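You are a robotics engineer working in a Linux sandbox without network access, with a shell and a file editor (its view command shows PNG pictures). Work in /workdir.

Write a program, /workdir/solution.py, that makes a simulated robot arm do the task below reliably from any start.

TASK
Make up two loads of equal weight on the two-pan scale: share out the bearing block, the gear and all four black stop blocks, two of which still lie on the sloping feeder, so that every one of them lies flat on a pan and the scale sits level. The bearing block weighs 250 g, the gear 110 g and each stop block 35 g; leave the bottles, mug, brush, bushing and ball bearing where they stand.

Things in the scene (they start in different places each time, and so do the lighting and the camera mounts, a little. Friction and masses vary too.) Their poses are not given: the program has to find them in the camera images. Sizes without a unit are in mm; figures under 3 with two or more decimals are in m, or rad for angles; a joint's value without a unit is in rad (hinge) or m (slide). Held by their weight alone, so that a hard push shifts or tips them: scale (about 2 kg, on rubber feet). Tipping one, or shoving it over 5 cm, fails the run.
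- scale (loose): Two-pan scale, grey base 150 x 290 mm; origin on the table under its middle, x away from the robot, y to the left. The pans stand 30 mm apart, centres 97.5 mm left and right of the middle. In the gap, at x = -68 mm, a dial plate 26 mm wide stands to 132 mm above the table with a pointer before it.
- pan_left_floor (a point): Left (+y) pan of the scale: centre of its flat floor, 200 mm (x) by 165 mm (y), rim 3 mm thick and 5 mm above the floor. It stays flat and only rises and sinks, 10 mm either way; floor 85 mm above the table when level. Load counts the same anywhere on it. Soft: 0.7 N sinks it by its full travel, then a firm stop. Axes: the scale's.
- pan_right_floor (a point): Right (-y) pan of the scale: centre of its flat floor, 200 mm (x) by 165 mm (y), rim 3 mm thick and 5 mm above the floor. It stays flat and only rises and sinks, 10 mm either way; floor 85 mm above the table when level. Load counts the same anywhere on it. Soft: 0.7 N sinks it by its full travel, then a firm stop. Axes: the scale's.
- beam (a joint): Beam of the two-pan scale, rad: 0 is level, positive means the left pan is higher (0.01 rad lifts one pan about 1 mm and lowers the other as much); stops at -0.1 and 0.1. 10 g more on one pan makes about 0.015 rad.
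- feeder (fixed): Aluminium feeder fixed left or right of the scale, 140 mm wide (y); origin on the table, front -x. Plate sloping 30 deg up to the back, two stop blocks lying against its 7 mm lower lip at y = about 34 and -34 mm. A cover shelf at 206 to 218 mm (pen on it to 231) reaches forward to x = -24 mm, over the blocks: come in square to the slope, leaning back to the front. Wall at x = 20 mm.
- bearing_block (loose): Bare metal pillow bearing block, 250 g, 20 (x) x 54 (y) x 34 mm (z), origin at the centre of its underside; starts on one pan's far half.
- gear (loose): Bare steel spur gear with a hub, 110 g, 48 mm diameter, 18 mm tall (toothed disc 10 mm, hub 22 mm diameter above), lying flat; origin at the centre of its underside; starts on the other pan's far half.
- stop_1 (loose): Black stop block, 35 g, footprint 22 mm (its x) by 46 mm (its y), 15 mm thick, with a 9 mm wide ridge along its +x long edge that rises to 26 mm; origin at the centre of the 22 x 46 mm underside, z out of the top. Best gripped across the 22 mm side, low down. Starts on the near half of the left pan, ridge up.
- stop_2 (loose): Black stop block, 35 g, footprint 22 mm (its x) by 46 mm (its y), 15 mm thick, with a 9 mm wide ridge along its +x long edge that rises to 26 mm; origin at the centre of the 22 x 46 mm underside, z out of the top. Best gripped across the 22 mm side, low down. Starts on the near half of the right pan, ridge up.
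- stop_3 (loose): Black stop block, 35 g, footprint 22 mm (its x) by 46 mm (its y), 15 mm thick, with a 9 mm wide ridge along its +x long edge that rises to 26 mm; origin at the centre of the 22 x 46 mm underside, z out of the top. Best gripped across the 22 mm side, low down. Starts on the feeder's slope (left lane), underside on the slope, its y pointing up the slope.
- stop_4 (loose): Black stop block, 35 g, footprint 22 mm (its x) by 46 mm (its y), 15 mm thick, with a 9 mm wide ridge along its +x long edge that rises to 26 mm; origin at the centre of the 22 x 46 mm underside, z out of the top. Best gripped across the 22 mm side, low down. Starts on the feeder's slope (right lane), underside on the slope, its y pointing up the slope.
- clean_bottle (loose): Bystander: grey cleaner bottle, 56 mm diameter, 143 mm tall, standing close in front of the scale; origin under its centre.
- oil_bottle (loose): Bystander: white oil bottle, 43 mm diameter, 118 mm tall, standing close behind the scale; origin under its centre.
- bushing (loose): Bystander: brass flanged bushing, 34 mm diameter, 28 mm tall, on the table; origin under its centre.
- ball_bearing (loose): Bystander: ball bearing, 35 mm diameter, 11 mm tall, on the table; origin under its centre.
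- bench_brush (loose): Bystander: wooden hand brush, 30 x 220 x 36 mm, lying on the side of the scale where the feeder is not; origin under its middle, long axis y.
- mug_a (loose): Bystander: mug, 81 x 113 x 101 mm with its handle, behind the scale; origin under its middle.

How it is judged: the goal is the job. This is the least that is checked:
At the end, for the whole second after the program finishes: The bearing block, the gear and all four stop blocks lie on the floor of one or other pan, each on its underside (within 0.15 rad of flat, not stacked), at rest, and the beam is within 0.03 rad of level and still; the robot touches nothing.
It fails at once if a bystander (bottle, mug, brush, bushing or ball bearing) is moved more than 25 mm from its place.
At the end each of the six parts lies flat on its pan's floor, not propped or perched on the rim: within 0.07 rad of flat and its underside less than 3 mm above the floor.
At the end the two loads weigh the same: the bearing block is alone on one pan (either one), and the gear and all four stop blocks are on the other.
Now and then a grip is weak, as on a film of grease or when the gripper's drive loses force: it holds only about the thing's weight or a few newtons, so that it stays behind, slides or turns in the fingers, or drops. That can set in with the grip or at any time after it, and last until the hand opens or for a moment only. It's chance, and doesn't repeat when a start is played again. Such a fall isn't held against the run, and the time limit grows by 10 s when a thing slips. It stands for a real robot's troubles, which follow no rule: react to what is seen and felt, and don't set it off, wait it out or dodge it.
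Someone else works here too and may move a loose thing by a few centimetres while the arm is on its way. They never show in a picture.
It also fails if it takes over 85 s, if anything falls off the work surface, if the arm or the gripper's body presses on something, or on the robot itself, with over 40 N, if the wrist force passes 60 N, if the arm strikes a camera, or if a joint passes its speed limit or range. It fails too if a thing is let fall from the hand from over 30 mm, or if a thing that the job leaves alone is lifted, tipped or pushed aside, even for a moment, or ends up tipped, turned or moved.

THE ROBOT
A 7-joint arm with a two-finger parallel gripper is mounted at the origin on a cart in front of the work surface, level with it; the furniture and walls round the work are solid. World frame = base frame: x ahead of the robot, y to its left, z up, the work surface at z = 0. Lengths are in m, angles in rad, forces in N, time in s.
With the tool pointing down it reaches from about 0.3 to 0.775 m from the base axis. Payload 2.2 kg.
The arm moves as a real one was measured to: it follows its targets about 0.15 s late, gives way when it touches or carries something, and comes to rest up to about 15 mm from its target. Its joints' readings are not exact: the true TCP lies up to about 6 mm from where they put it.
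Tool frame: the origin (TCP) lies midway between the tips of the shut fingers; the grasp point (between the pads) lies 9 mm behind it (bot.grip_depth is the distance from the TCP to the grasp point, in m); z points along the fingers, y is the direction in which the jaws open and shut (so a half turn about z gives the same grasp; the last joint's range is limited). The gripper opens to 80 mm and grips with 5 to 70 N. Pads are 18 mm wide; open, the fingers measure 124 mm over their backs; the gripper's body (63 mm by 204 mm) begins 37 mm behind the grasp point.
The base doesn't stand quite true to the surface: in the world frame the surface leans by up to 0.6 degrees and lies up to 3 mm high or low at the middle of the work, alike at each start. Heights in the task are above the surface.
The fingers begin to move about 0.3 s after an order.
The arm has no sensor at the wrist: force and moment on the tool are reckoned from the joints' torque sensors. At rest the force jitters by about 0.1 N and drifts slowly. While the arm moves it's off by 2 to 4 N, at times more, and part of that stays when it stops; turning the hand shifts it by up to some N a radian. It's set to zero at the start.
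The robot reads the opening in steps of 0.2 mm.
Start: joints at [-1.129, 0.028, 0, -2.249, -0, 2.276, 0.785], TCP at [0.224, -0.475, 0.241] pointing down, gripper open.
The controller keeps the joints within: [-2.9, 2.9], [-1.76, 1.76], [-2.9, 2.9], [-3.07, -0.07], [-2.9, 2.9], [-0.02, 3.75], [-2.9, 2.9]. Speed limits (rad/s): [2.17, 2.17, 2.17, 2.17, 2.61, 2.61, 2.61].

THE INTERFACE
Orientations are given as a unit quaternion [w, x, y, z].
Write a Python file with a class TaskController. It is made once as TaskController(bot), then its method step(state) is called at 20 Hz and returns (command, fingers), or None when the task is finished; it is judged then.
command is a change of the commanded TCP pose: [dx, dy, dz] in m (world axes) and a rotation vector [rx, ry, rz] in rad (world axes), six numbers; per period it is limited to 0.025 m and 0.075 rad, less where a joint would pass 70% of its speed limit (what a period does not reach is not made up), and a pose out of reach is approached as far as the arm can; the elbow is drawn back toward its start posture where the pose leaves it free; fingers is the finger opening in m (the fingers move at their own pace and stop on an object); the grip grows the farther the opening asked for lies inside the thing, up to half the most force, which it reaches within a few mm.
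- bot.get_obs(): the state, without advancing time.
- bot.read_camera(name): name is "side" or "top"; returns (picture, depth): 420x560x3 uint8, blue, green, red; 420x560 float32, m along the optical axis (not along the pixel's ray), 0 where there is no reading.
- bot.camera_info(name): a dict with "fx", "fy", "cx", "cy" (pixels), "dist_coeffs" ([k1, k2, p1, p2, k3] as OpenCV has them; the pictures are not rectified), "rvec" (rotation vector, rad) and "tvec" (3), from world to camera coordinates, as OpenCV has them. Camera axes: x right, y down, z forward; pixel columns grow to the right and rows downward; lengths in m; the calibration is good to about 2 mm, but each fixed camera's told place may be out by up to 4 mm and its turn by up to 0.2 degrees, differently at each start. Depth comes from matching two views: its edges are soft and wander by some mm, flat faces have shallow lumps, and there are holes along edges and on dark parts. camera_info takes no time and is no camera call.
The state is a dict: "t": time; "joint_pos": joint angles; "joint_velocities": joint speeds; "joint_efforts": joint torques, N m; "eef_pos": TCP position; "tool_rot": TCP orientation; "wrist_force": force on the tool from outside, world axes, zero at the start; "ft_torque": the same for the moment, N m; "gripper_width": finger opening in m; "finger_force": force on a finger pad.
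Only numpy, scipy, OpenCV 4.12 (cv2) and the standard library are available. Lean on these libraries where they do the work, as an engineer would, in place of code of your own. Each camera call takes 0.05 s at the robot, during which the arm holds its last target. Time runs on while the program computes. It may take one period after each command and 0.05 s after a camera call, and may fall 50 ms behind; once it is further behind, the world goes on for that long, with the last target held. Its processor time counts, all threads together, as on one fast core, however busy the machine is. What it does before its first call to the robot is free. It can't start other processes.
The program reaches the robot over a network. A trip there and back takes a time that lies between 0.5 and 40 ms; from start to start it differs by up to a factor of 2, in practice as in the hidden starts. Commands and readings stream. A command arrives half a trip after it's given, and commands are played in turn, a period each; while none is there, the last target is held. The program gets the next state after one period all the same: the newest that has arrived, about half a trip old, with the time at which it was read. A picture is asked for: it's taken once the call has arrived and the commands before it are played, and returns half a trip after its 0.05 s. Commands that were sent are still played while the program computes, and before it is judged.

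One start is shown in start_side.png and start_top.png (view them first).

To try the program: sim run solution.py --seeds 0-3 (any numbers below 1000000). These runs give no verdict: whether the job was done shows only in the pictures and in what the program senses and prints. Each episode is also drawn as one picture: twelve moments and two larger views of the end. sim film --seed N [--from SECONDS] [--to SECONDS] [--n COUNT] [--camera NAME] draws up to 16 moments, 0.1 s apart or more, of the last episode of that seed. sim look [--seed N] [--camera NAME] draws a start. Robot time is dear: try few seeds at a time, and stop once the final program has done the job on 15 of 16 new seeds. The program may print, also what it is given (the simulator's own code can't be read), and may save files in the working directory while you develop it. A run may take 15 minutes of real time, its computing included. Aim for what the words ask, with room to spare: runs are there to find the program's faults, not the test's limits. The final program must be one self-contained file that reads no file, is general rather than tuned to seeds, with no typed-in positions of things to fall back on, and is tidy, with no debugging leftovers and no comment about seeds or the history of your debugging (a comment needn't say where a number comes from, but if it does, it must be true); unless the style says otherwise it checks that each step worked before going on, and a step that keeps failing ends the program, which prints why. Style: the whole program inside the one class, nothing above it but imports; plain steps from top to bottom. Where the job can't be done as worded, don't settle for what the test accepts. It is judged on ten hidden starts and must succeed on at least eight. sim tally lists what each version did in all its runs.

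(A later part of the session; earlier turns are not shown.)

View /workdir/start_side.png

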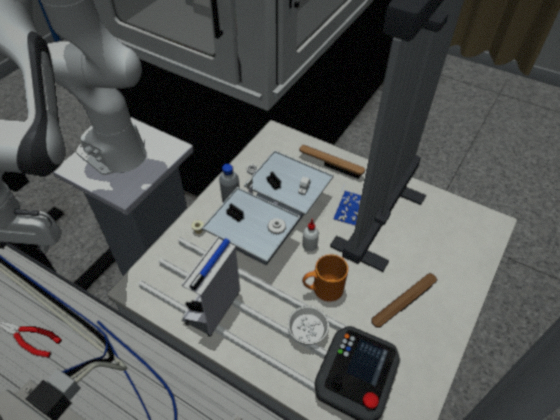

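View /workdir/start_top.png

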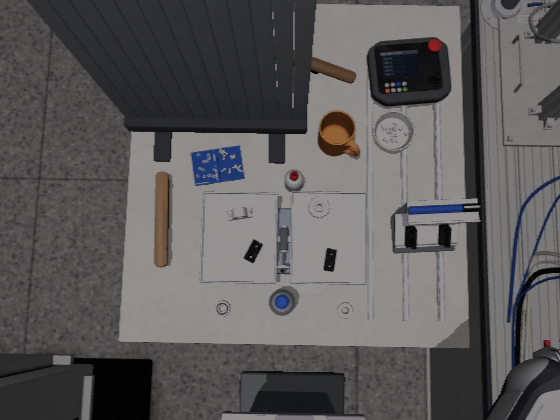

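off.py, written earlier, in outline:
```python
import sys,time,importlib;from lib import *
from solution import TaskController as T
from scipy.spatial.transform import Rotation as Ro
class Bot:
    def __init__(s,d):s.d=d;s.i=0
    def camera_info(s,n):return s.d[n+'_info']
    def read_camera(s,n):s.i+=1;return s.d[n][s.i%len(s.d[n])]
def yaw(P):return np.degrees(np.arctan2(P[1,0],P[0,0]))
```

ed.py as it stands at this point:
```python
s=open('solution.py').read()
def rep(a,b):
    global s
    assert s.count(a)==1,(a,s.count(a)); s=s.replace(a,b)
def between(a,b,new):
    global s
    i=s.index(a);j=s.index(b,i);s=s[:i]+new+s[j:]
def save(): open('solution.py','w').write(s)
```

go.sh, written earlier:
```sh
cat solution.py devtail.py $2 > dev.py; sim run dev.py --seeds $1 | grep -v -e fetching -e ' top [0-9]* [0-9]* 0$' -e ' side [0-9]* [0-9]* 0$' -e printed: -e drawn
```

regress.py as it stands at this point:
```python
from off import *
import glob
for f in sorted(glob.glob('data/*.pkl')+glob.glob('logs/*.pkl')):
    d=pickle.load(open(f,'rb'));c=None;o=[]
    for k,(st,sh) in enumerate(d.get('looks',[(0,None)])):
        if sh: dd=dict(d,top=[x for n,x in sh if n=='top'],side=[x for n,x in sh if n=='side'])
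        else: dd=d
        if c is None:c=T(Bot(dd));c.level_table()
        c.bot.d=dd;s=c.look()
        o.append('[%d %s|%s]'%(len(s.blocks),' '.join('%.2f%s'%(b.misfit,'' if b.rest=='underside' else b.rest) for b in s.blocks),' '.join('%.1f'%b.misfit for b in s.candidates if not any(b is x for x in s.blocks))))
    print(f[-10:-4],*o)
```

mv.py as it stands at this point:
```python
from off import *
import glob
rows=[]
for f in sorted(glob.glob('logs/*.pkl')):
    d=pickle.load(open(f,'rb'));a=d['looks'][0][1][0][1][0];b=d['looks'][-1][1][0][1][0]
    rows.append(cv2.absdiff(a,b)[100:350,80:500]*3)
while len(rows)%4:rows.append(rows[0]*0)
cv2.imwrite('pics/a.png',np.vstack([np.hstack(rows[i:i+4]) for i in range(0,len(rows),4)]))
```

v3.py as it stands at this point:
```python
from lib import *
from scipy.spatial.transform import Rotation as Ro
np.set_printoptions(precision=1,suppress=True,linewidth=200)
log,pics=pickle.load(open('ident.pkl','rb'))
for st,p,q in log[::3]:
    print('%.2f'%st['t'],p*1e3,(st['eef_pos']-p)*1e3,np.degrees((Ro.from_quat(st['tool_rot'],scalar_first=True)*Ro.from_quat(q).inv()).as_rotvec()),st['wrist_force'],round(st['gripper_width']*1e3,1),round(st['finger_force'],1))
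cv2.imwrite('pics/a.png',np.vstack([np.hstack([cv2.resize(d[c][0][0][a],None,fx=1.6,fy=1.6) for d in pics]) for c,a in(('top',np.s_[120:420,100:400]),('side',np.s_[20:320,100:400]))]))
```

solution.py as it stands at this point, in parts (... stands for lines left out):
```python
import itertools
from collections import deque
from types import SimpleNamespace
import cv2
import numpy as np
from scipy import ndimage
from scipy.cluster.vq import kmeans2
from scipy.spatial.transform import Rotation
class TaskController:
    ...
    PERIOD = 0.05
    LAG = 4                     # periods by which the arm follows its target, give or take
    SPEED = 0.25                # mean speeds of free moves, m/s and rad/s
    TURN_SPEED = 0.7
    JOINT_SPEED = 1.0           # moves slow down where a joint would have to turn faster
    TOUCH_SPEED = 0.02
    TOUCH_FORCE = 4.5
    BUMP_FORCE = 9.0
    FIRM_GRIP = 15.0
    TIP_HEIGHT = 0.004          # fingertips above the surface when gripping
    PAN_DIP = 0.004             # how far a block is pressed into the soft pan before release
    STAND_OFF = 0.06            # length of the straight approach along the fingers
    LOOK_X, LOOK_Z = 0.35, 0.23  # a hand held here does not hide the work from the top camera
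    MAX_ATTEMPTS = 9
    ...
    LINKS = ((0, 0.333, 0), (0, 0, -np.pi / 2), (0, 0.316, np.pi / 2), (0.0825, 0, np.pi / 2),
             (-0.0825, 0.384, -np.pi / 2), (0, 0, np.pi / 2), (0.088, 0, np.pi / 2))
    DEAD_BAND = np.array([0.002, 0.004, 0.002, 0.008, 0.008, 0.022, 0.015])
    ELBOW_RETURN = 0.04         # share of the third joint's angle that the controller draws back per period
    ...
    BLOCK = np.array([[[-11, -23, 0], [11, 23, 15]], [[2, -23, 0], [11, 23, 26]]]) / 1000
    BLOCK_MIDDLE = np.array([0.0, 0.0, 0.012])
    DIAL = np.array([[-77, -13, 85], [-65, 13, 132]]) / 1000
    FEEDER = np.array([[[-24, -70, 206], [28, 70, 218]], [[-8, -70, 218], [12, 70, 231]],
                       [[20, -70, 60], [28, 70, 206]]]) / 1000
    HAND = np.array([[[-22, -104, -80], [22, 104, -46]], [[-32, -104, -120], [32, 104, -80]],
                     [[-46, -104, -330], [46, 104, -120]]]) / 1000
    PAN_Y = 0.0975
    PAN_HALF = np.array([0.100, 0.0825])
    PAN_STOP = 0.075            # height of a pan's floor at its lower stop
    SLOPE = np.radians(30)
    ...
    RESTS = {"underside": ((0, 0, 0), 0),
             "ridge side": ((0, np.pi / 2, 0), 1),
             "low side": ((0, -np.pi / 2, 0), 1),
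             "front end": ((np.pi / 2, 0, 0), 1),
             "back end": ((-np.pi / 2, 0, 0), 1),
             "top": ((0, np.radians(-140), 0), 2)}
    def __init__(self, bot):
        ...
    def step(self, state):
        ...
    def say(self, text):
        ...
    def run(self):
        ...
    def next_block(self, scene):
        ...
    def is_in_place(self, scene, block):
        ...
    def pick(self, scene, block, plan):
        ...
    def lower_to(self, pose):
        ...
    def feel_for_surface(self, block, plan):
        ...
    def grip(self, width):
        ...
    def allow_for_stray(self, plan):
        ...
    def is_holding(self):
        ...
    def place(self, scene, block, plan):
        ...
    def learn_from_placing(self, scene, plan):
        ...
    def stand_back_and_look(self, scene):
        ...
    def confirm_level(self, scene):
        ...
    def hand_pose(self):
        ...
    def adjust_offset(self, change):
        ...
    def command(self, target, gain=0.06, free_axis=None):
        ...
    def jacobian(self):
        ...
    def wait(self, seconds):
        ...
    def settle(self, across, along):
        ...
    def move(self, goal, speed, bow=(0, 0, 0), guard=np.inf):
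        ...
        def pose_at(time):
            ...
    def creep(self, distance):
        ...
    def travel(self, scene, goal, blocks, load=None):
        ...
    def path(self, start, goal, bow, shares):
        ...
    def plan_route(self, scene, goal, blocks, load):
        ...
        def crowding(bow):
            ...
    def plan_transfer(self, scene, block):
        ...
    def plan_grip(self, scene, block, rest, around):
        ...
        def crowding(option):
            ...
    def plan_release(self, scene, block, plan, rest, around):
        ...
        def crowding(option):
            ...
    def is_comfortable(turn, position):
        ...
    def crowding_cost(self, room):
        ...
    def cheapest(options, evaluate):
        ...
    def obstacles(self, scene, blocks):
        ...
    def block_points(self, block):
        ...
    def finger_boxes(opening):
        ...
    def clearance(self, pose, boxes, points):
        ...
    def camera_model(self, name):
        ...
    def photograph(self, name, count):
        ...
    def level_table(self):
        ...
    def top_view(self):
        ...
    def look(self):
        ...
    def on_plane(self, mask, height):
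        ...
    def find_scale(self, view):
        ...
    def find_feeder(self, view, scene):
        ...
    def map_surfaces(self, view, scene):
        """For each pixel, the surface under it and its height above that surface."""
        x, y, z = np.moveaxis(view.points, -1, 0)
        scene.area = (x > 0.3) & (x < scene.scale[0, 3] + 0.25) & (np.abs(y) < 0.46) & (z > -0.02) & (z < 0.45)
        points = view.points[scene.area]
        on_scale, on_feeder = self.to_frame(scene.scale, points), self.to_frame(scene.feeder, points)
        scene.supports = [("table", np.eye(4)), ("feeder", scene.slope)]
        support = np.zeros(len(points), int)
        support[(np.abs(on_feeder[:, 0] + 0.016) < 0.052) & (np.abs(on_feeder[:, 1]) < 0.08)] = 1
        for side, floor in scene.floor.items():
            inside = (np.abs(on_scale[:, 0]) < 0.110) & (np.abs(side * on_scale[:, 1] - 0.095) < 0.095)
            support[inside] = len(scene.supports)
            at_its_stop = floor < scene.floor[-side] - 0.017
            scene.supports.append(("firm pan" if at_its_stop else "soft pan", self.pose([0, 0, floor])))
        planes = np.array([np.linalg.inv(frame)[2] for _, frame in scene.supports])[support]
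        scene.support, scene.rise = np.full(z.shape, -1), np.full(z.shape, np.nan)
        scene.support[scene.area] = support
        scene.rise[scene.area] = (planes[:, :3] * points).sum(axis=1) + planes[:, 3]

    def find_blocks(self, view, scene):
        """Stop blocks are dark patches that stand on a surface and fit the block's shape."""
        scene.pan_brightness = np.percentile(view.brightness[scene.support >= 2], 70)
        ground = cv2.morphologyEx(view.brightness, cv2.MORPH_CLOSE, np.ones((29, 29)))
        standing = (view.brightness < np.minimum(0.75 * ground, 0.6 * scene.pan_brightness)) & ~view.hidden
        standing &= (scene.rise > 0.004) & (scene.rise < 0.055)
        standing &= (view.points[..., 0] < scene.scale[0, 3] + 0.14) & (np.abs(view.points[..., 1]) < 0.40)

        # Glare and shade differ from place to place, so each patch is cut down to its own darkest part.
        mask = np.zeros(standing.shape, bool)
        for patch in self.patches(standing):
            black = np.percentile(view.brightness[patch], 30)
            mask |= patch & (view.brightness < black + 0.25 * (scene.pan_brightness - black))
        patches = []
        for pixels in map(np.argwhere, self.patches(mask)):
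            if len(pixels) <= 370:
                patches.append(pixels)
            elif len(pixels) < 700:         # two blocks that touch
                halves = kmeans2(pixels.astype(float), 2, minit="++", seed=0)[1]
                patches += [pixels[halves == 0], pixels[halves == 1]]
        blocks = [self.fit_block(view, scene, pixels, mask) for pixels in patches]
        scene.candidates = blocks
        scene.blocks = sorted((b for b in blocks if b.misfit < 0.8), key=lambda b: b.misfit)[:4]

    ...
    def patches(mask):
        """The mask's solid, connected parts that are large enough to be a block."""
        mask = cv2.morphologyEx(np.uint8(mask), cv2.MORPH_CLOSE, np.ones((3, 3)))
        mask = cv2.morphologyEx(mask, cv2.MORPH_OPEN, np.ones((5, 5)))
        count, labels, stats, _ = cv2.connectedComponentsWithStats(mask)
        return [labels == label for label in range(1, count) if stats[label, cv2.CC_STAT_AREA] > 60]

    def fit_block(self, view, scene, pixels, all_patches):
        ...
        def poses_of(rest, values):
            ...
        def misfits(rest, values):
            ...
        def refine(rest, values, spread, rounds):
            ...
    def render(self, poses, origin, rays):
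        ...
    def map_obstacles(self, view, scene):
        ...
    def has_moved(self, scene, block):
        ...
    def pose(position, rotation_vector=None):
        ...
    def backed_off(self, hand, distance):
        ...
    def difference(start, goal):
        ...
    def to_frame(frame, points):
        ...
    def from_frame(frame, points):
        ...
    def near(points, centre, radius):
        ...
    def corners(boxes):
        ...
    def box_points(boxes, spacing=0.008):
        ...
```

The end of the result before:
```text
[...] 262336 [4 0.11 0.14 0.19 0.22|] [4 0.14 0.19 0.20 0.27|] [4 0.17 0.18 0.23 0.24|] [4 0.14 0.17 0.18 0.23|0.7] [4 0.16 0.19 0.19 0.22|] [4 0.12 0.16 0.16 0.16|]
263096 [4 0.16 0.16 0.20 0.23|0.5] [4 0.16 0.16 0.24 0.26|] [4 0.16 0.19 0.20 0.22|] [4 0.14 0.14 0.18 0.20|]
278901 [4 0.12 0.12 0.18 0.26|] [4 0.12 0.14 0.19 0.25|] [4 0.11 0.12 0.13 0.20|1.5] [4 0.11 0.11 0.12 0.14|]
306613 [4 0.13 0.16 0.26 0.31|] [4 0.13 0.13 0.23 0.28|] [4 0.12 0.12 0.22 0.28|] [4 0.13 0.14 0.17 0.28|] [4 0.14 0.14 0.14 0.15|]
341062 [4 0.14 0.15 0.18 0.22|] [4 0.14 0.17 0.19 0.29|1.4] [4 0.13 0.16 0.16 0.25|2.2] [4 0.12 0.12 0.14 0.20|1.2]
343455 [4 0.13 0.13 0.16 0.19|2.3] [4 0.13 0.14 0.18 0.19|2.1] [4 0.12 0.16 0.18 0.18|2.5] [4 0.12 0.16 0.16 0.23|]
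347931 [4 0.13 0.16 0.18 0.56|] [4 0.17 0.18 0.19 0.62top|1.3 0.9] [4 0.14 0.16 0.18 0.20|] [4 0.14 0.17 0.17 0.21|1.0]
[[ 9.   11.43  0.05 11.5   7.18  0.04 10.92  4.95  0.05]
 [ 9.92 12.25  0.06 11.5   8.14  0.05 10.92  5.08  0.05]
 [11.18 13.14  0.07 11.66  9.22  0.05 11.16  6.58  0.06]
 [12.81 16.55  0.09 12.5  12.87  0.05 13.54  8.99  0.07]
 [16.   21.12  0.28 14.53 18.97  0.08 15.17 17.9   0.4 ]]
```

```bash
cd /workdir; cat > v7.py <<'E'
from off import *
import glob
r=[]
for f in sorted(glob.glob('data/*.pkl')+glob.glob('logs/*.pkl')):
    d=pickle.load(open(f,'rb'));c=None
    for k,(st,sh) in enumerate(d.get('looks',[(0,None)])):
        dd=dict(d,top=[x for n,x in sh if n=='top'],side=[x for n,x in sh if n=='side']) if sh else d
        if c is None:c=T(Bot(dd));c.level_table()
        c.bot.d=dd;s=c.look()
        for b in s.candidates:
            if b.misfit>float(sys.argv[1]) or b.rest!='underside':
                im=dd['top'][0][0].copy();y,x=b.pixels.mean(0).astype(int);w=np.s_[y-25:y+25,x-25:x+25]
                m=np.zeros(im.shape[:2],np.uint8);m[tuple(b.pixels.T)]=1
                z=lambda a:cv2.resize(a[w],None,fx=5,fy=5,interpolation=0)
                I=cv2.convertScaleAbs(z(im),alpha=1.6);cv2.drawContours(I,cv2.findContours(z(m),0,1)[0],-1,(0,0,255))
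                H=c.render(b.pose[None],c.cameras['top'].origin,c.cameras['top'].rays)[0]
                cv2.drawContours(I,cv2.findContours(z(np.uint8(H>0)),0,1)[0],-1,(0,255,0))
                cv2.putText(I,'%s/%d %s %.2f'%(f[-10:-4],k,b.rest,b.misfit),(2,14),0,.5,(0,255,255));r.append(I)
while len(r)%7:r.append(r[0]*0)
cv2.imwrite('pics/a.png',np.vstack([np.hstack(r[i:i+7]) for i in range(0,len(r),7)]))
E
python3 v7.py .33
```

View /workdir/pics/a.png

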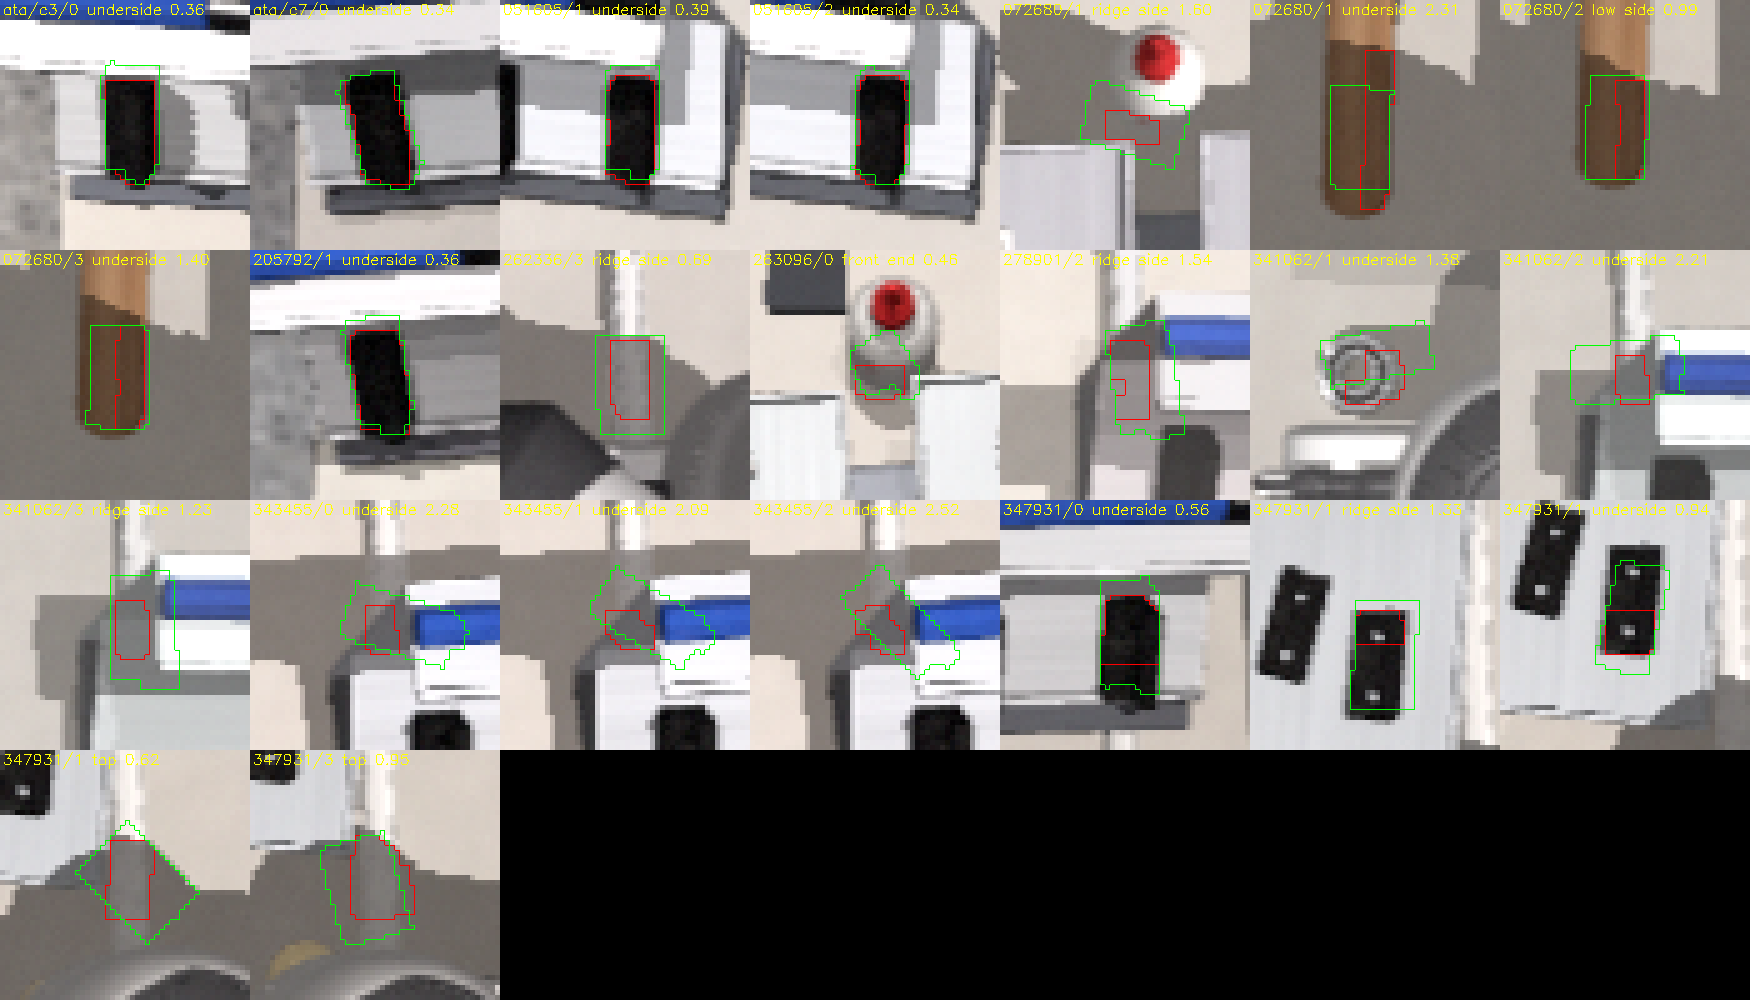

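```bash
cd /workdir; python3 - <<'E'
from ed import *
rep("        standing &= (scene.rise > 0.004) & (scene.rise < 0.055)\n        standing &= (view.points[..., 0] < scene.scale[0, 3] + 0.14) & (np.abs(view.points[..., 1]) < 0.40)\n",
'''        raised = (scene.rise > 0.004) & (scene.rise < 0.055)
        raised &= (view.points[..., 0] < scene.scale[0, 3] + 0.14) & (np.abs(view.points[..., 1]) < 0.40)
        no_depth = np.isnan(view.points[..., 2])
        standing &= raised | (no_depth & (cv2.dilate(np.uint8(raised), np.ones((7, 7))) > 0))
''')
rep('''            mask |= patch & (view.brightness < black + 0.25 * (scene.pan_brightness - black))
''','''            surround = (cv2.dilate(np.uint8(patch), np.ones((9, 9))) > 0) & ~patch
            if black < min(0.45 * scene.pan_brightness, 0.7 * np.median(view.brightness[surround])):
                mask |= patch & (view.brightness < black + 0.25 * (scene.pan_brightness - black))
''')
rep('''        mask = cv2.morphologyEx(mask, cv2.MORPH_OPEN, np.ones((5, 5)))''','''        mask = cv2.morphologyEx(cv2.medianBlur(mask, 5), cv2.MORPH_OPEN, np.ones((4, 4)), anchor=(1, 1))''' if 0 else '''        mask = cv2.morphologyEx(np.uint8(ndimage.binary_fill_holes(mask)), cv2.MORPH_OPEN, np.ones((5, 5)))''')
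rep("(np.abs(on_feeder[:, 0] + 0.016) < 0.052)","(np.abs(on_feeder[:, 0] + 0.022) < 0.058)")
rep("b.misfit < 0.8","b.misfit < 0.9")
save()
E
export OMP_NUM_THREADS=1 OPENBLAS_NUM_THREADS=1; python3 regress.py
cat > inj.py <<'E'

_D=TaskController
class TaskController(_D):
    n=0;arm=None
    def place(s,sc,b,p):
        s.n+=1
        r=np.random.default_rng(int(s.tag))
        which=r.integers(1,4);frac=r.uniform(.05,1.0)
        if s.n==which:
            a=s.target[:3,3].copy();e=s.backed_off(p.release,.05)[:3,3]
            s.arm=(a,np.linalg.norm((e-a)[:2])*frac*.97)
        return (yield from super().place(sc,b,p))
    k=0
    def step(s,st):
        r=super().step(st)
        if r is not None and s.arm is not None and np.linalg.norm((s.target[:3,3]-s.arm[0])[:2])>s.arm[1]:
            s.arm=None;s.k=8;s.say('>>> INJECT drop at %s'%np.round(s.target[:3,3]*1e3))
        if s.k>0 and r is not None:
            s.k-=1;return r[0],0.05
        return r
E
bash go.sh 30-37 inj.py | grep -v -e touch -e lifted -e 'CONTACT F [78]\.. ff 3[0-9]'
```

```text
ata/c0 [4 0.09 0.10 0.22 0.27|]
ata/c1 [4 0.16 0.17 0.27 0.43|]
ata/c2 [4 0.07 0.09 0.23 0.29|]
ata/c3 [4 0.10 0.11 0.24 0.36|]
ata/c4 [4 0.10 0.14 0.23 0.32|]
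ata/c5 [4 0.13 0.15 0.16 0.19|]
ata/c6 [4 0.08 0.10 0.17 0.19|]
ata/c7 [4 0.12 0.15 0.27 0.34|]
051605 [4 0.14 0.25 0.34 0.40|] [4 0.15 0.16 0.26 0.39|] [4 0.16 0.18 0.18 0.34|] [4 0.12 0.14 0.16 0.20|]
072680 [4 0.13 0.18 0.21 0.27|] [4 0.12 0.14 0.25 0.28|] [4 0.12 0.13 0.15 0.16|] [4 0.11 0.12 0.16 0.17|]
113796 [4 0.09 0.12 0.23 0.27|] [4 0.09 0.12 0.28 0.30|] [4 0.11 0.13 0.13 0.30|] [4 0.09 0.13 0.13 0.13|]
134088 [4 0.16 0.21 0.22 0.26|] [4 0.16 0.17 0.24 0.24|] [4 0.17 0.19 0.23 0.26|] [4 0.17 0.22 0.25 0.25|] [4 0.17 0.17 0.18 0.20|]
205792 [4 0.16 0.18 0.25 0.32|] [4 0.14 0.15 0.33 0.36|] [4 0.10 0.15 0.16 0.27|] [4 0.10 0.13 0.14 0.16|]
262336 [4 0.11 0.14 0.19 0.22|] [4 0.14 0.19 0.20 0.22|] [4 0.17 0.18 0.23 0.24|] [4 0.14 0.17 0.18 0.23|] [4 0.17 0.19 0.19 0.20|] [4 0.13 0.16 0.16 0.17|]
263096 [4 0.16 0.16 0.20 0.23|0.5] [4 0.16 0.16 0.24 0.26|] [4 0.16 0.19 0.20 0.22|] [4 0.14 0.14 0.18 0.20|]
278901 [4 0.12 0.12 0.18 0.26|] [4 0.12 0.14 0.19 0.25|] [4 0.10 0.11 0.13 0.21|] [4 0.11 0.12 0.12 0.13|]
306613 [4 0.13 0.16 0.29 0.40|] [4 0.13 0.13 0.23 0.34|] [4 0.12 0.15 0.28 0.28|] [4 0.13 0.14 0.17 0.27|] [4 0.14 0.14 0.14 0.15|]
341062 [4 0.14 0.15 0.18 0.22|] [4 0.14 0.17 0.19 0.29|] [4 0.12 0.16 0.16 0.25|] [4 0.12 0.12 0.16 0.19|]
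343455 [4 0.13 0.14 0.16 0.19|] [4 0.13 0.14 0.18 0.19|] [4 0.12 0.14 0.16 0.16|] [4 0.12 0.15 0.15 0.16|]
347931 [4 0.13 0.16 0.18 0.22|] [4 0.17 0.18 0.19 0.19|] [4 0.15 0.16 0.20 0.20|] [4 0.15 0.16 0.17 0.21|]
seed 30: ran (59.73 s, 0.87 s of it while the program computed)
  peaks (forces smoothed over 0.04 s; joint_speed as a share of its limit): {'wrist_N': 12.17, 'joint_speed': 0.7}
    tag 094330
      0.0 s     floors 94.3 74.4 scale 528.0 10.6 | feed/under(45,-263,52) 0.21; feed/under(38,-329,52) 0.21; soft/under(-30,78,94) 0.14; firm/under(-46,-99,74) 0.16;
      0.0 s     plan w22 [-11.   0.   0.] room 14 -> [-58. 137.  94.] [-24.   0.   0.] room 17
     13.9 s     floors 94.4 74.5 scale 527.9 10.2 | feed/under(48,-263,53) 0.25; feed/under(39,-329,52) 0.23; soft/under(-31,78,94) 0.14; soft/under(-56,132,94) 0.08; ERR [ 2.  -5.   4.1]
     13.9 s     plan w22 [  1. -30.  -3.] room 10 -> [22. 51. 94.] [-24.   0.   0.] room 9
     22.4 s     ! force fell 9.6 w 21.9 z 55
     30.6 s     floors 90.8 77.8 scale 527.9 10.7 | feed/under(44,-264,51) 0.21; soft/under(27,46,91) 0.11; soft/under(-30,78,91) 0.13; soft/under(-55,133,91) 0.09; ERR [ 4.8 -4.1  0.4]
     30.6 s     plan w22 [ -0. -30.   8.] room 12 -> [ 36. 138.  95.] [26.  0. 10.] room 14
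     33.6 s  top 220 14 1
     39.4 s  >>> INJECT drop at [ 517. -145.  152.]
     39.8 s     ! force fell 1.0 w 23.6 z 153
     40.7 s  the block slipped out of the fingers
     42.2 s     floors 94.6 74.6 scale 527.7 10.4 | soft/under(27,46,95) 0.10; firm/under(-5,-62,75) 0.10; soft/under(-30,78,95) 0.12; soft/under(-55,132,95) 0.09; ERR [-64.8 -60.4   7.9]
     42.2 s     plan w46 [-64.   0.   0.] room 16 -> [ 36. 123.  95.] [-24.   0.   0.] room 14
     56.8 s     floors 86.1 83.0 scale 528.5 10.7 | soft/under(34,122,86) 0.10; soft/under(27,45,86) 0.12; soft/under(-32,78,86) 0.14; soft/under(-56,132,86) 0.09; ERR [-1.6 -0.4 -4.5]
     58.1 s  beam [0.016  0.0159 0.0151]
     58.1 s  done: four blocks lie with the gear and the scale is level
    max travel dev 15
seed 31: ran (67.39 s, 1.23 s of it while the program computed)
  peaks (forces smoothed over 0.04 s; joint_speed as a share of its limit): {'wrist_N': 10.96, 'joint_speed': 0.68}
    tag 060711
      0.0 s     floors 74.9 94.0 scale 573.4 3.7 | tabl/back (129,-26,23) 0.63; feed/under(22,346,55) 0.18; feed/under(19,276,56) 0.21; soft/under(-39,-110,94) 0.14; firm/under(-56,110,75) 0.11;
      0.0 s     plan w22 [19.  0.  0.] room 12 -> [  22. -137.   94.] [-1.  0.  0.] room 16
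     15.6 s     floors 74.6 93.9 scale 573.4 3.7 | soft/under(22,-132,94) 0.09; feed/under(26,346,55) 0.16; feed/under(21,276,55) 0.22; soft/under(-40,-110,94) 0.12; ERR [1.7 4.8 3.9]
     15.6 s     plan w22 [ -7. -30.   1.] room 15 -> [  7. -58.  94.] [-0.  0.  0.] room 16
     32.2 s     floors 79.7 89.3 scale 573.7 3.3 | tabl/back (130,-27,23) 0.81; soft/under(22,-131,89) 0.13; feed/under(22,276,55) 0.21; soft/under(3,-56,89) 0.10; soft/under(-40,-110,89) 0.09; ERR [-4.3  1.7 -0.6]
     32.2 s     plan w22 [ -7. -30.  -4.] room 12 -> [-49. -55.  90.] [-25.   0.  -5.] room 11
     41.4 s  >>> INJECT drop at [549. 170. 191.]
     41.7 s     ! force fell 0.6 w 24.3 z 189
     43.8 s  the block slipped out of the fingers
     46.7 s     floors 75.0 94.1 scale 573.6 3.6 | tabl/back (130,-28,23) 0.65; soft/under(21,-132,94) 0.11; soft/under(3,-56,94) 0.09; firm/under(-38,54,75) 0.14; soft/under(-40,-110,94) 0.12; tabl/under(-29,-286,0) 1.77; ERR [60.5 -5.6  8.8]
     46.7 s     plan w22 [ 8. -8.  0.] room 8 -> [-65. -40.  96.] [90. -8.  0.] room 10
     53.9 s  the grip is weak
     56.2 s     ! force fell 7.4 w 21.9 z 139
     64.5 s     floors 84.8 84.3 scale 573.3 3.5 | tabl/back (133,-28,23) 0.65; soft/under(23,-131,84) 0.13; soft/under(4,-56,84) 0.08; soft/under(-38,-110,84) 0.11; tabl/under(-27,-282,0) 1.62; soft/under(-66,-47,84) 0.17; ERR [-2.1  4.3 -5.8]
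     65.8 s  beam [0.0025 0.0002 0.0027]
     65.8 s  done: four blocks lie with the gear and the scale is level
    max travel dev 17
seed 32: ran (50.76 s, 0.96 s of it while the program computed)
  peaks (forces smoothed over 0.04 s; joint_speed as a share of its limit): {'wrist_N': 14.29, 'joint_speed': 0.66}
    tag 138000
      0.0 s     floors 75.2 94.4 scale 528.4 25.5 | feed/under(57,-267,55) 0.26; feed/under(62,-336,54) 0.17; soft/under(-41,-130,94) 0.17; firm/under(-58,71,75) 0.15;
      0.0 s     plan w22 [-15.  24. -11.] room 13 -> [  29. -137.  102.] [ 18.  24. -11.] room 14
     15.6 s     floors 75.2 94.2 scale 528.7 25.2 | feed/under(57,-267,54) 0.27; feed/under(65,-338,56) 0.30; soft/under(31,-124,94) 0.12; soft/under(-40,-131,94) 0.13; ERR [ 3.1 12.7  3.8]
     15.6 s     plan w22 [  7. -30.  -3.] room 12 -> [  0. -58.  94.] [-3.  0. -0.] room 16
     25.1 s  >>> INJECT drop at [527. -60. 152.]
     25.5 s     ! force fell 1.4 w 22.8 z 155
     26.6 s     ! CONTACT F 18.1 ff 11.0 at [526. -34. 104.]
     26.7 s  bumped into something on the way down
     27.2 s  the block slipped out of the fingers
     27.8 s     ! CONTACT F 3.7 ff 1.7 at [526. -35. 105.]
     30.0 s     floors 80.1 89.6 scale 528.4 25.3 | feed/under(57,-267,52) 0.20; soft/under(31,-124,90) 0.12; soft/under(-21,-30,90) 0.20; soft/under(-41,-130,90) 0.12; ERR [-19.8  28.6  -0.6]
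     30.0 s     plan w22 [  5. -30.   8.] room 14 -> [  1. -89.  94.] [-93.   0.  10.] room 15
     47.8 s     floors 85.3 84.8 scale 528.8 25.5 | soft/under(31,-124,85) 0.11; soft/under(-21,-31,85) 0.18; soft/under(-13,-90,85) 0.12; soft/under(-41,-131,85) 0.16; ERR [-13.1  -9.4  -0.7]
     49.1 s  beam [0.0026 0.0004 0.0012]
     49.1 s  done: four blocks lie with the gear and the scale is level
    max travel dev 17
seed 33: ran (62.98 s, 0.78 s of it while the program computed)
  peaks (forces smoothed over 0.04 s; joint_speed as a share of its limit): {'wrist_N': 10.68, 'joint_speed': 0.69}
    tag 337039
      0.0 s     floors 74.8 94.0 scale 543.4 17.6 | feed/under(-23,325,57) 0.20; feed/under(-18,257,57) 0.24; soft/under(-36,-114,94) 0.14; firm/under(-52,79,75) 0.17;
      0.0 s     plan w22 [16.  0.  0.] room 14 -> [  63. -137.   94.] [-3.  0.  0.] room 18
     15.5 s     floors 74.8 94.3 scale 543.6 17.7 | soft/under(63,-134,94) 0.10; feed/under(-23,324,58) 0.22; feed/under(-20,257,57) 0.22; soft/under(-35,-114,94) 0.13; ERR [4.6 2.9 4.3]
     15.5 s     plan w22 [ -5. -30.   3.] room 12 -> [   7. -144.   94.] [-4. -0.  0.] room 9
     26.4 s  >>> INJECT drop at [512. 172. 141.]
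     26.8 s     ! force fell 0.2 w 23.4 z 137
     27.9 s  the block slipped out of the fingers
     29.4 s     floors 74.9 94.5 scale 543.2 17.9 | soft/under(62,-134,94) 0.11; feed/under(-17,258,56) 0.25; firm/under(-35,87,75) 0.14; soft/under(-35,-114,94) 0.05; ERR [-39.8  32.8   4.2]
     29.4 s     plan w46 [92.  8.  0.] room 11 -> [ -22. -150.   96.] [87.  8.  0.] room 15
     41.2 s     ! force fell 14.8 w 45.9 z 96
     45.3 s     floors 78.9 90.4 scale 543.6 17.8 | soft/under(62,-134,90) 0.10; feed/under(-19,257,55) 0.24; soft/under(-22,-148,90) 0.13; soft/under(-35,-115,90) 0.08; ERR [-0.5  3.9 -0. ]
     45.3 s     plan w22 [ -4. -30.  -3.] room 12 -> [  3. -59.  91.] [-4.  0. -5.] room 15
     52.1 s     ! CONTACT F 9.0 ff 0.7 at [546. 272.  63.]
     60.1 s     floors 83.6 85.7 scale 543.0 17.7 | soft/under(62,-134,86) 0.09; soft/under(-5,-57,86) 0.11; soft/under(-22,-147,86) 0.16; soft/under(-34,-114,86) 0.12; ERR [ 1.2  0.4 -0.8]
     61.4 s  beam [-0.0103 -0.0105 -0.0104]
     61.4 s  done: four blocks lie with the gear and the scale is level
    max travel dev 15
seed 34: ran (32.61 s, 0.72 s of it while the program computed)
  peaks (forces smoothed over 0.04 s; joint_speed as a share of its limit): {'wrist_N': 11.24, 'joint_speed': 0.68}
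    tag 242919
      0.0 s     floors 75.1 94.2 scale 516.4 21.1 | feed/under(34,-350,57) 0.23; feed/under(30,-279,57) 0.27; firm/under(-34,103,75) 0.08; soft/under(-47,-90,94) 0.10;
      0.0 s     plan w22 [10.  0.  0.] room 16 -> [ 14. -58.  94.] [2. 0. 0.] room 18
     15.2 s     floors 75.0 94.3 scale 516.4 21.1 | feed/under(35,-351,56) 0.29; feed/under(28,-279,54) 0.24; soft/under(19,-59,94) 0.08; soft/under(-46,-90,94) 0.12; ERR [ 4.7 -1.5  4.1]
     15.2 s     plan w22 [  3. -30.   1.] room 12 -> [ -65. -144.   94.] [ 2.  0. -0.] room 11
     25.1 s  >>> INJECT drop at [ 487. -235.  141.]
     25.5 s     ! force fell 0.6 w 22.6 z 140
     27.8 s  the block slipped out of the fingers
     30.6 s     floors 74.9 94.4 scale 516.7 21.3 | feed/under(29,-279,55) 0.26; soft/under(18,-60,94) 0.10; soft/under(-47,-90,94) 0.12; tabl/low s(-46,-268,11) 0.15; ERR [16.6 54.6  4. ]
    Stopped: the hand has no room to move the block on the table
    max travel dev 17
seed 35: stopped at 95.01 s: out of time (95.01 s, 2.76 s of it while the program computed)
  peaks (forces smoothed over 0.04 s; joint_speed as a share of its limit): {'wrist_N': 16.48, 'joint_speed': 0.7}
    tag 087415
      0.0 s     floors 95.3 74.8 scale 537.1 14.9 | feed/under(-36,-343,57) 0.26; feed/under(-37,-281,56) 0.17; soft/under(-31,75,95) 0.08; firm/under(-55,-82,75) 0.09;
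      0.0 s     plan w22 [-17.   8.   0.] room 12 -> [-59. 137.  97.] [6. 8. 0.] room 18
     14.2 s     floors 95.3 74.7 scale 536.8 14.7 | feed/under(-37,-343,58) 0.29; feed/under(-37,-280,57) 0.26; soft/under(-31,75,95) 0.10; soft/under(-57,137,95) 0.10; ERR [ 0.  -0.3  4. ]
     14.2 s     plan w22 [  8. -30.  -1.] room 9 -> [65. 51. 95.] [ 6.  0. -0.] room 11
     25.9 s  >>> INJECT drop at [513. -66. 193.]
     26.2 s     ! force fell 0.6 w 22.5 z 197
     28.6 s  the block slipped out of the fingers
     31.7 s     floors 95.3 74.8 scale 537.4 14.7 | feed/under(-33,-280,58) 0.32; soft/under(-31,75,95) 0.10; soft/under(-57,137,95) 0.09; tabl/top(-134,142,19) 0.12; ERR [-97.6  14.2   4. ]
     31.7 s     plan w46 [-39. -34.  12.] room 13 -> [ -5. 138. 107.] [-26. -34.  12.] room 8
     35.5 s  top 270 142 1
     39.1 s     ! CONTACT F 1.4 ff 4.5 at [396. 138.  10.]
     48.2 s     floors 90.6 79.7 scale 537.6 15.0 | soft/top(-4,125,109) 0.12; feed/under(-37,-280,56) 0.15; soft/under(-33,71,91) 0.09; soft/under(-59,138,91) 0.11; ERR [  5.4 -14.4  -0.7]
     48.2 s     plan w46 [-13. -24. -11.] room 5 -> [  7. 131. 104.] [ 3. 26. -7.] room 14
     54.0 s     ! force fell 0.0 w 42.6 z 104
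     54.6 s  the fingers stopped at 0 mm
     57.5 s     floors 90.8 79.6 scale 536.6 14.7 | soft/top(7,104,109) 0.13; soft/under(-30,69,91) 0.14; feed/under(-36,-280,55) 0.16; soft/under(-58,138,91) 0.08;
     57.5 s     plan w46 [19. -8.  0.] room 9 -> [ 22. 151.  93.] [96. 42. -0.] room 13
     63.1 s     ! force fell 11.1 w 45.9 z 95
     71.6 s     floors 90.6 79.8 scale 536.8 14.8 | soft/low s(20,159,102) 0.14; feed/under(-38,-281,55) 0.18; soft/under(-34,67,91) 0.09; soft/under(-58,138,91) 0.11; ERR [-1.5 -4.9  2.2]
     71.6 s     plan w46 [-92.  35.  -6.] room 6 -> [43. 51. 99.] [-84. -42.  -0.] room 14
     86.0 s     floors 90.6 79.9 scale 537.4 14.7 | soft/under(39,49,91) 0.16; feed/under(-35,-280,58) 0.40; soft/under(-34,67,91) 0.08; soft/under(-58,138,91) 0.08; ERR [-3.1 -4.7  1.1]
     86.0 s     plan w22 [  7. -30.   5.] room 12 -> [  7. 138.  92.] [6. 0. 5.] room 13
     93.7 s     ! CONTACT F 1.2 ff 3.8 at [ 533. -267.   63.]
     94.8 s     ! CONTACT F 7.3 ff 0.6 at [ 525. -265.   59.]
seed 36: ran (49.75 s, 0.77 s of it while the program computed)
  peaks (forces smoothed over 0.04 s; joint_speed as a share of its limit): {'wrist_N': 11.61, 'joint_speed': 0.68}
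    tag 300381
      0.0 s     floors 95.2 75.2 scale 524.3 9.5 | feed/under(10,261,55) 0.25; feed/under(4,328,56) 0.17; firm/under(-34,-113,75) 0.15; soft/under(-46,74,95) 0.11;
      0.0 s     plan w46 [62.  0.  0.] room 15 -> [29. 43. 95.] [89.  0.  0.] room 13
      7.5 s     ! CONTACT F 3.2 ff 1.4 at [ 487. -103.   76.]
     16.2 s     floors 95.2 75.1 scale 524.6 9.0 | soft/under(23,47,95) 0.13; feed/under(10,263,56) 0.23; feed/under(4,327,56) 0.17; soft/under(-46,74,95) 0.13; ERR [-5.   2.9  4. ]
     16.2 s     plan w22 [  1. -30.   2.] room 12 -> [-65. 137.  95.] [-1.  0.  0.] room 12
     26.0 s  >>> INJECT drop at [472. 214. 142.]
     26.3 s     ! force fell 0.0 w 23.3 z 142
     27.8 s     ! CONTACT F 17.2 ff 9.3 at [461. 147. 101.]
     27.8 s  bumped into something on the way down
     28.0 s  the block slipped out of the fingers
     28.8 s     ! CONTACT F 1.6 ff 1.1 at [460. 147. 102.]
     30.6 s     floors 90.7 79.9 scale 523.7 9.4 | soft/under(24,46,91) 0.13; feed/under(13,262,54) 0.24; soft/under(-44,74,91) 0.14; soft/under(-59,166,91) 0.10; ERR [ 4.5 28.9 -0.5]
     30.6 s     plan w22 [  4. -30. -10.] room 14 -> [ -8. 120.  95.] [-91.  -0. -10.] room 18
     46.9 s     floors 86.2 84.9 scale 523.8 9.6 | soft/under(23,45,86) 0.13; soft/under(-15,122,86) 0.07; soft/under(-45,73,86) 0.15; soft/under(-60,166,86) 0.13; ERR [-6.6 -7.3 -0.5]
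     48.2 s  beam [0.0064 0.0062 0.0065]
     48.2 s  done: four blocks lie with the gear and the scale is level
    max travel dev 15
seed 37: ran (78.18 s, 1.76 s of it while the program computed)
  peaks (forces smoothed over 0.04 s; joint_speed as a share of its limit): {'wrist_N': 35.46, 'joint_speed': 0.7}
    tag 124360
      0.0 s     floors 75.0 93.9 scale 562.2 21.7 | feed/under(1,327,58) 0.16; soft/under(-36,-107,94) 0.11; feed/under(-10,260,57) 0.20; firm/under(-59,120,75) 0.12;
      0.0 s     plan w22 [ -4. -16.  -5.] room 11 -> [  6. -62.  98.] [-21. -16.  -5.] room 14
      9.7 s  >>> INJECT drop at [557. -25. 149.]
     10.1 s     ! force fell 8.3 w 22.6 z 149
     11.7 s     ! CONTACT F 7.7 ff 4.3 at [569. -38. 104.]
     12.8 s     ! CONTACT F 7.9 ff 9.3 at [571. -39. 104.]
     13.1 s  the block slipped out of the fingers
     13.8 s     ! CONTACT F 7.2 ff 16.6 at [571. -47. 104.]
     16.1 s     floors 74.4 94.1 scale 562.4 22.1 | soft/ridge(9,-62,105) 0.12; feed/under(1,327,57) 0.16; feed/under(-8,259,58) 0.27; soft/under(-36,-108,94) 0.10; ERR [-5.3  2.9 15.2]
     16.1 s     plan w46 [85. 44. 14.] room 7 -> [ -50. -149.  110.] [ 93. -42.  -0.] room 15
     22.6 s  the fingers stopped at 0 mm
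     26.5 s     floors 74.5 93.8 scale 562.4 22.1 | soft/ridge(-11,-59,105) 0.11; feed/under(1,327,57) 0.15; soft/under(-36,-107,94) 0.11; feed/under(-7,258,59) 0.27;
     26.5 s     plan w46 [-81. -34. -12.] room 9 -> [ -50. -149.  107.] [-87.  42.  -0.] room 14
     41.7 s     floors 74.7 94.0 scale 562.7 22.6 | feed/under(-1,326,57) 0.14; feed/under(-9,257,59) 0.25; soft/under(-36,-108,94) 0.11; soft/under(-47,-141,94) 0.13; ERR [3.  6.4 0.9]
     41.7 s     plan w22 [ -6. -30.  -0.] room 14 -> [  29. -137.   94.] [3. 0. 0.] room 18
     59.6 s     floors 79.6 89.4 scale 562.6 21.8 | soft/under(29,-132,89) 0.08; feed/under(-10,258,56) 0.25; soft/under(-36,-107,89) 0.13; soft/under(-47,-140,89) 0.19; ERR [-0.5  4.4 -0.7]
     59.6 s     plan w22 [ -6. -30.  -5.] room 13 -> [  5. -59.  90.] [ 3.  0. -5.] room 15
     75.1 s     floors 84.3 84.7 scale 562.3 22.0 | soft/under(28,-133,85) 0.09; soft/under(-1,-58,85) 0.10; soft/under(-36,-107,85) 0.12; soft/under(-47,-141,85) 0.10; ERR [-1.3 -0.  -0.7]
     76.5 s  beam [-0.0018 -0.0008 -0.0016]
     76.5 s  done: four blocks lie with the gear and the scale is level
    max travel dev 21
8 run
```

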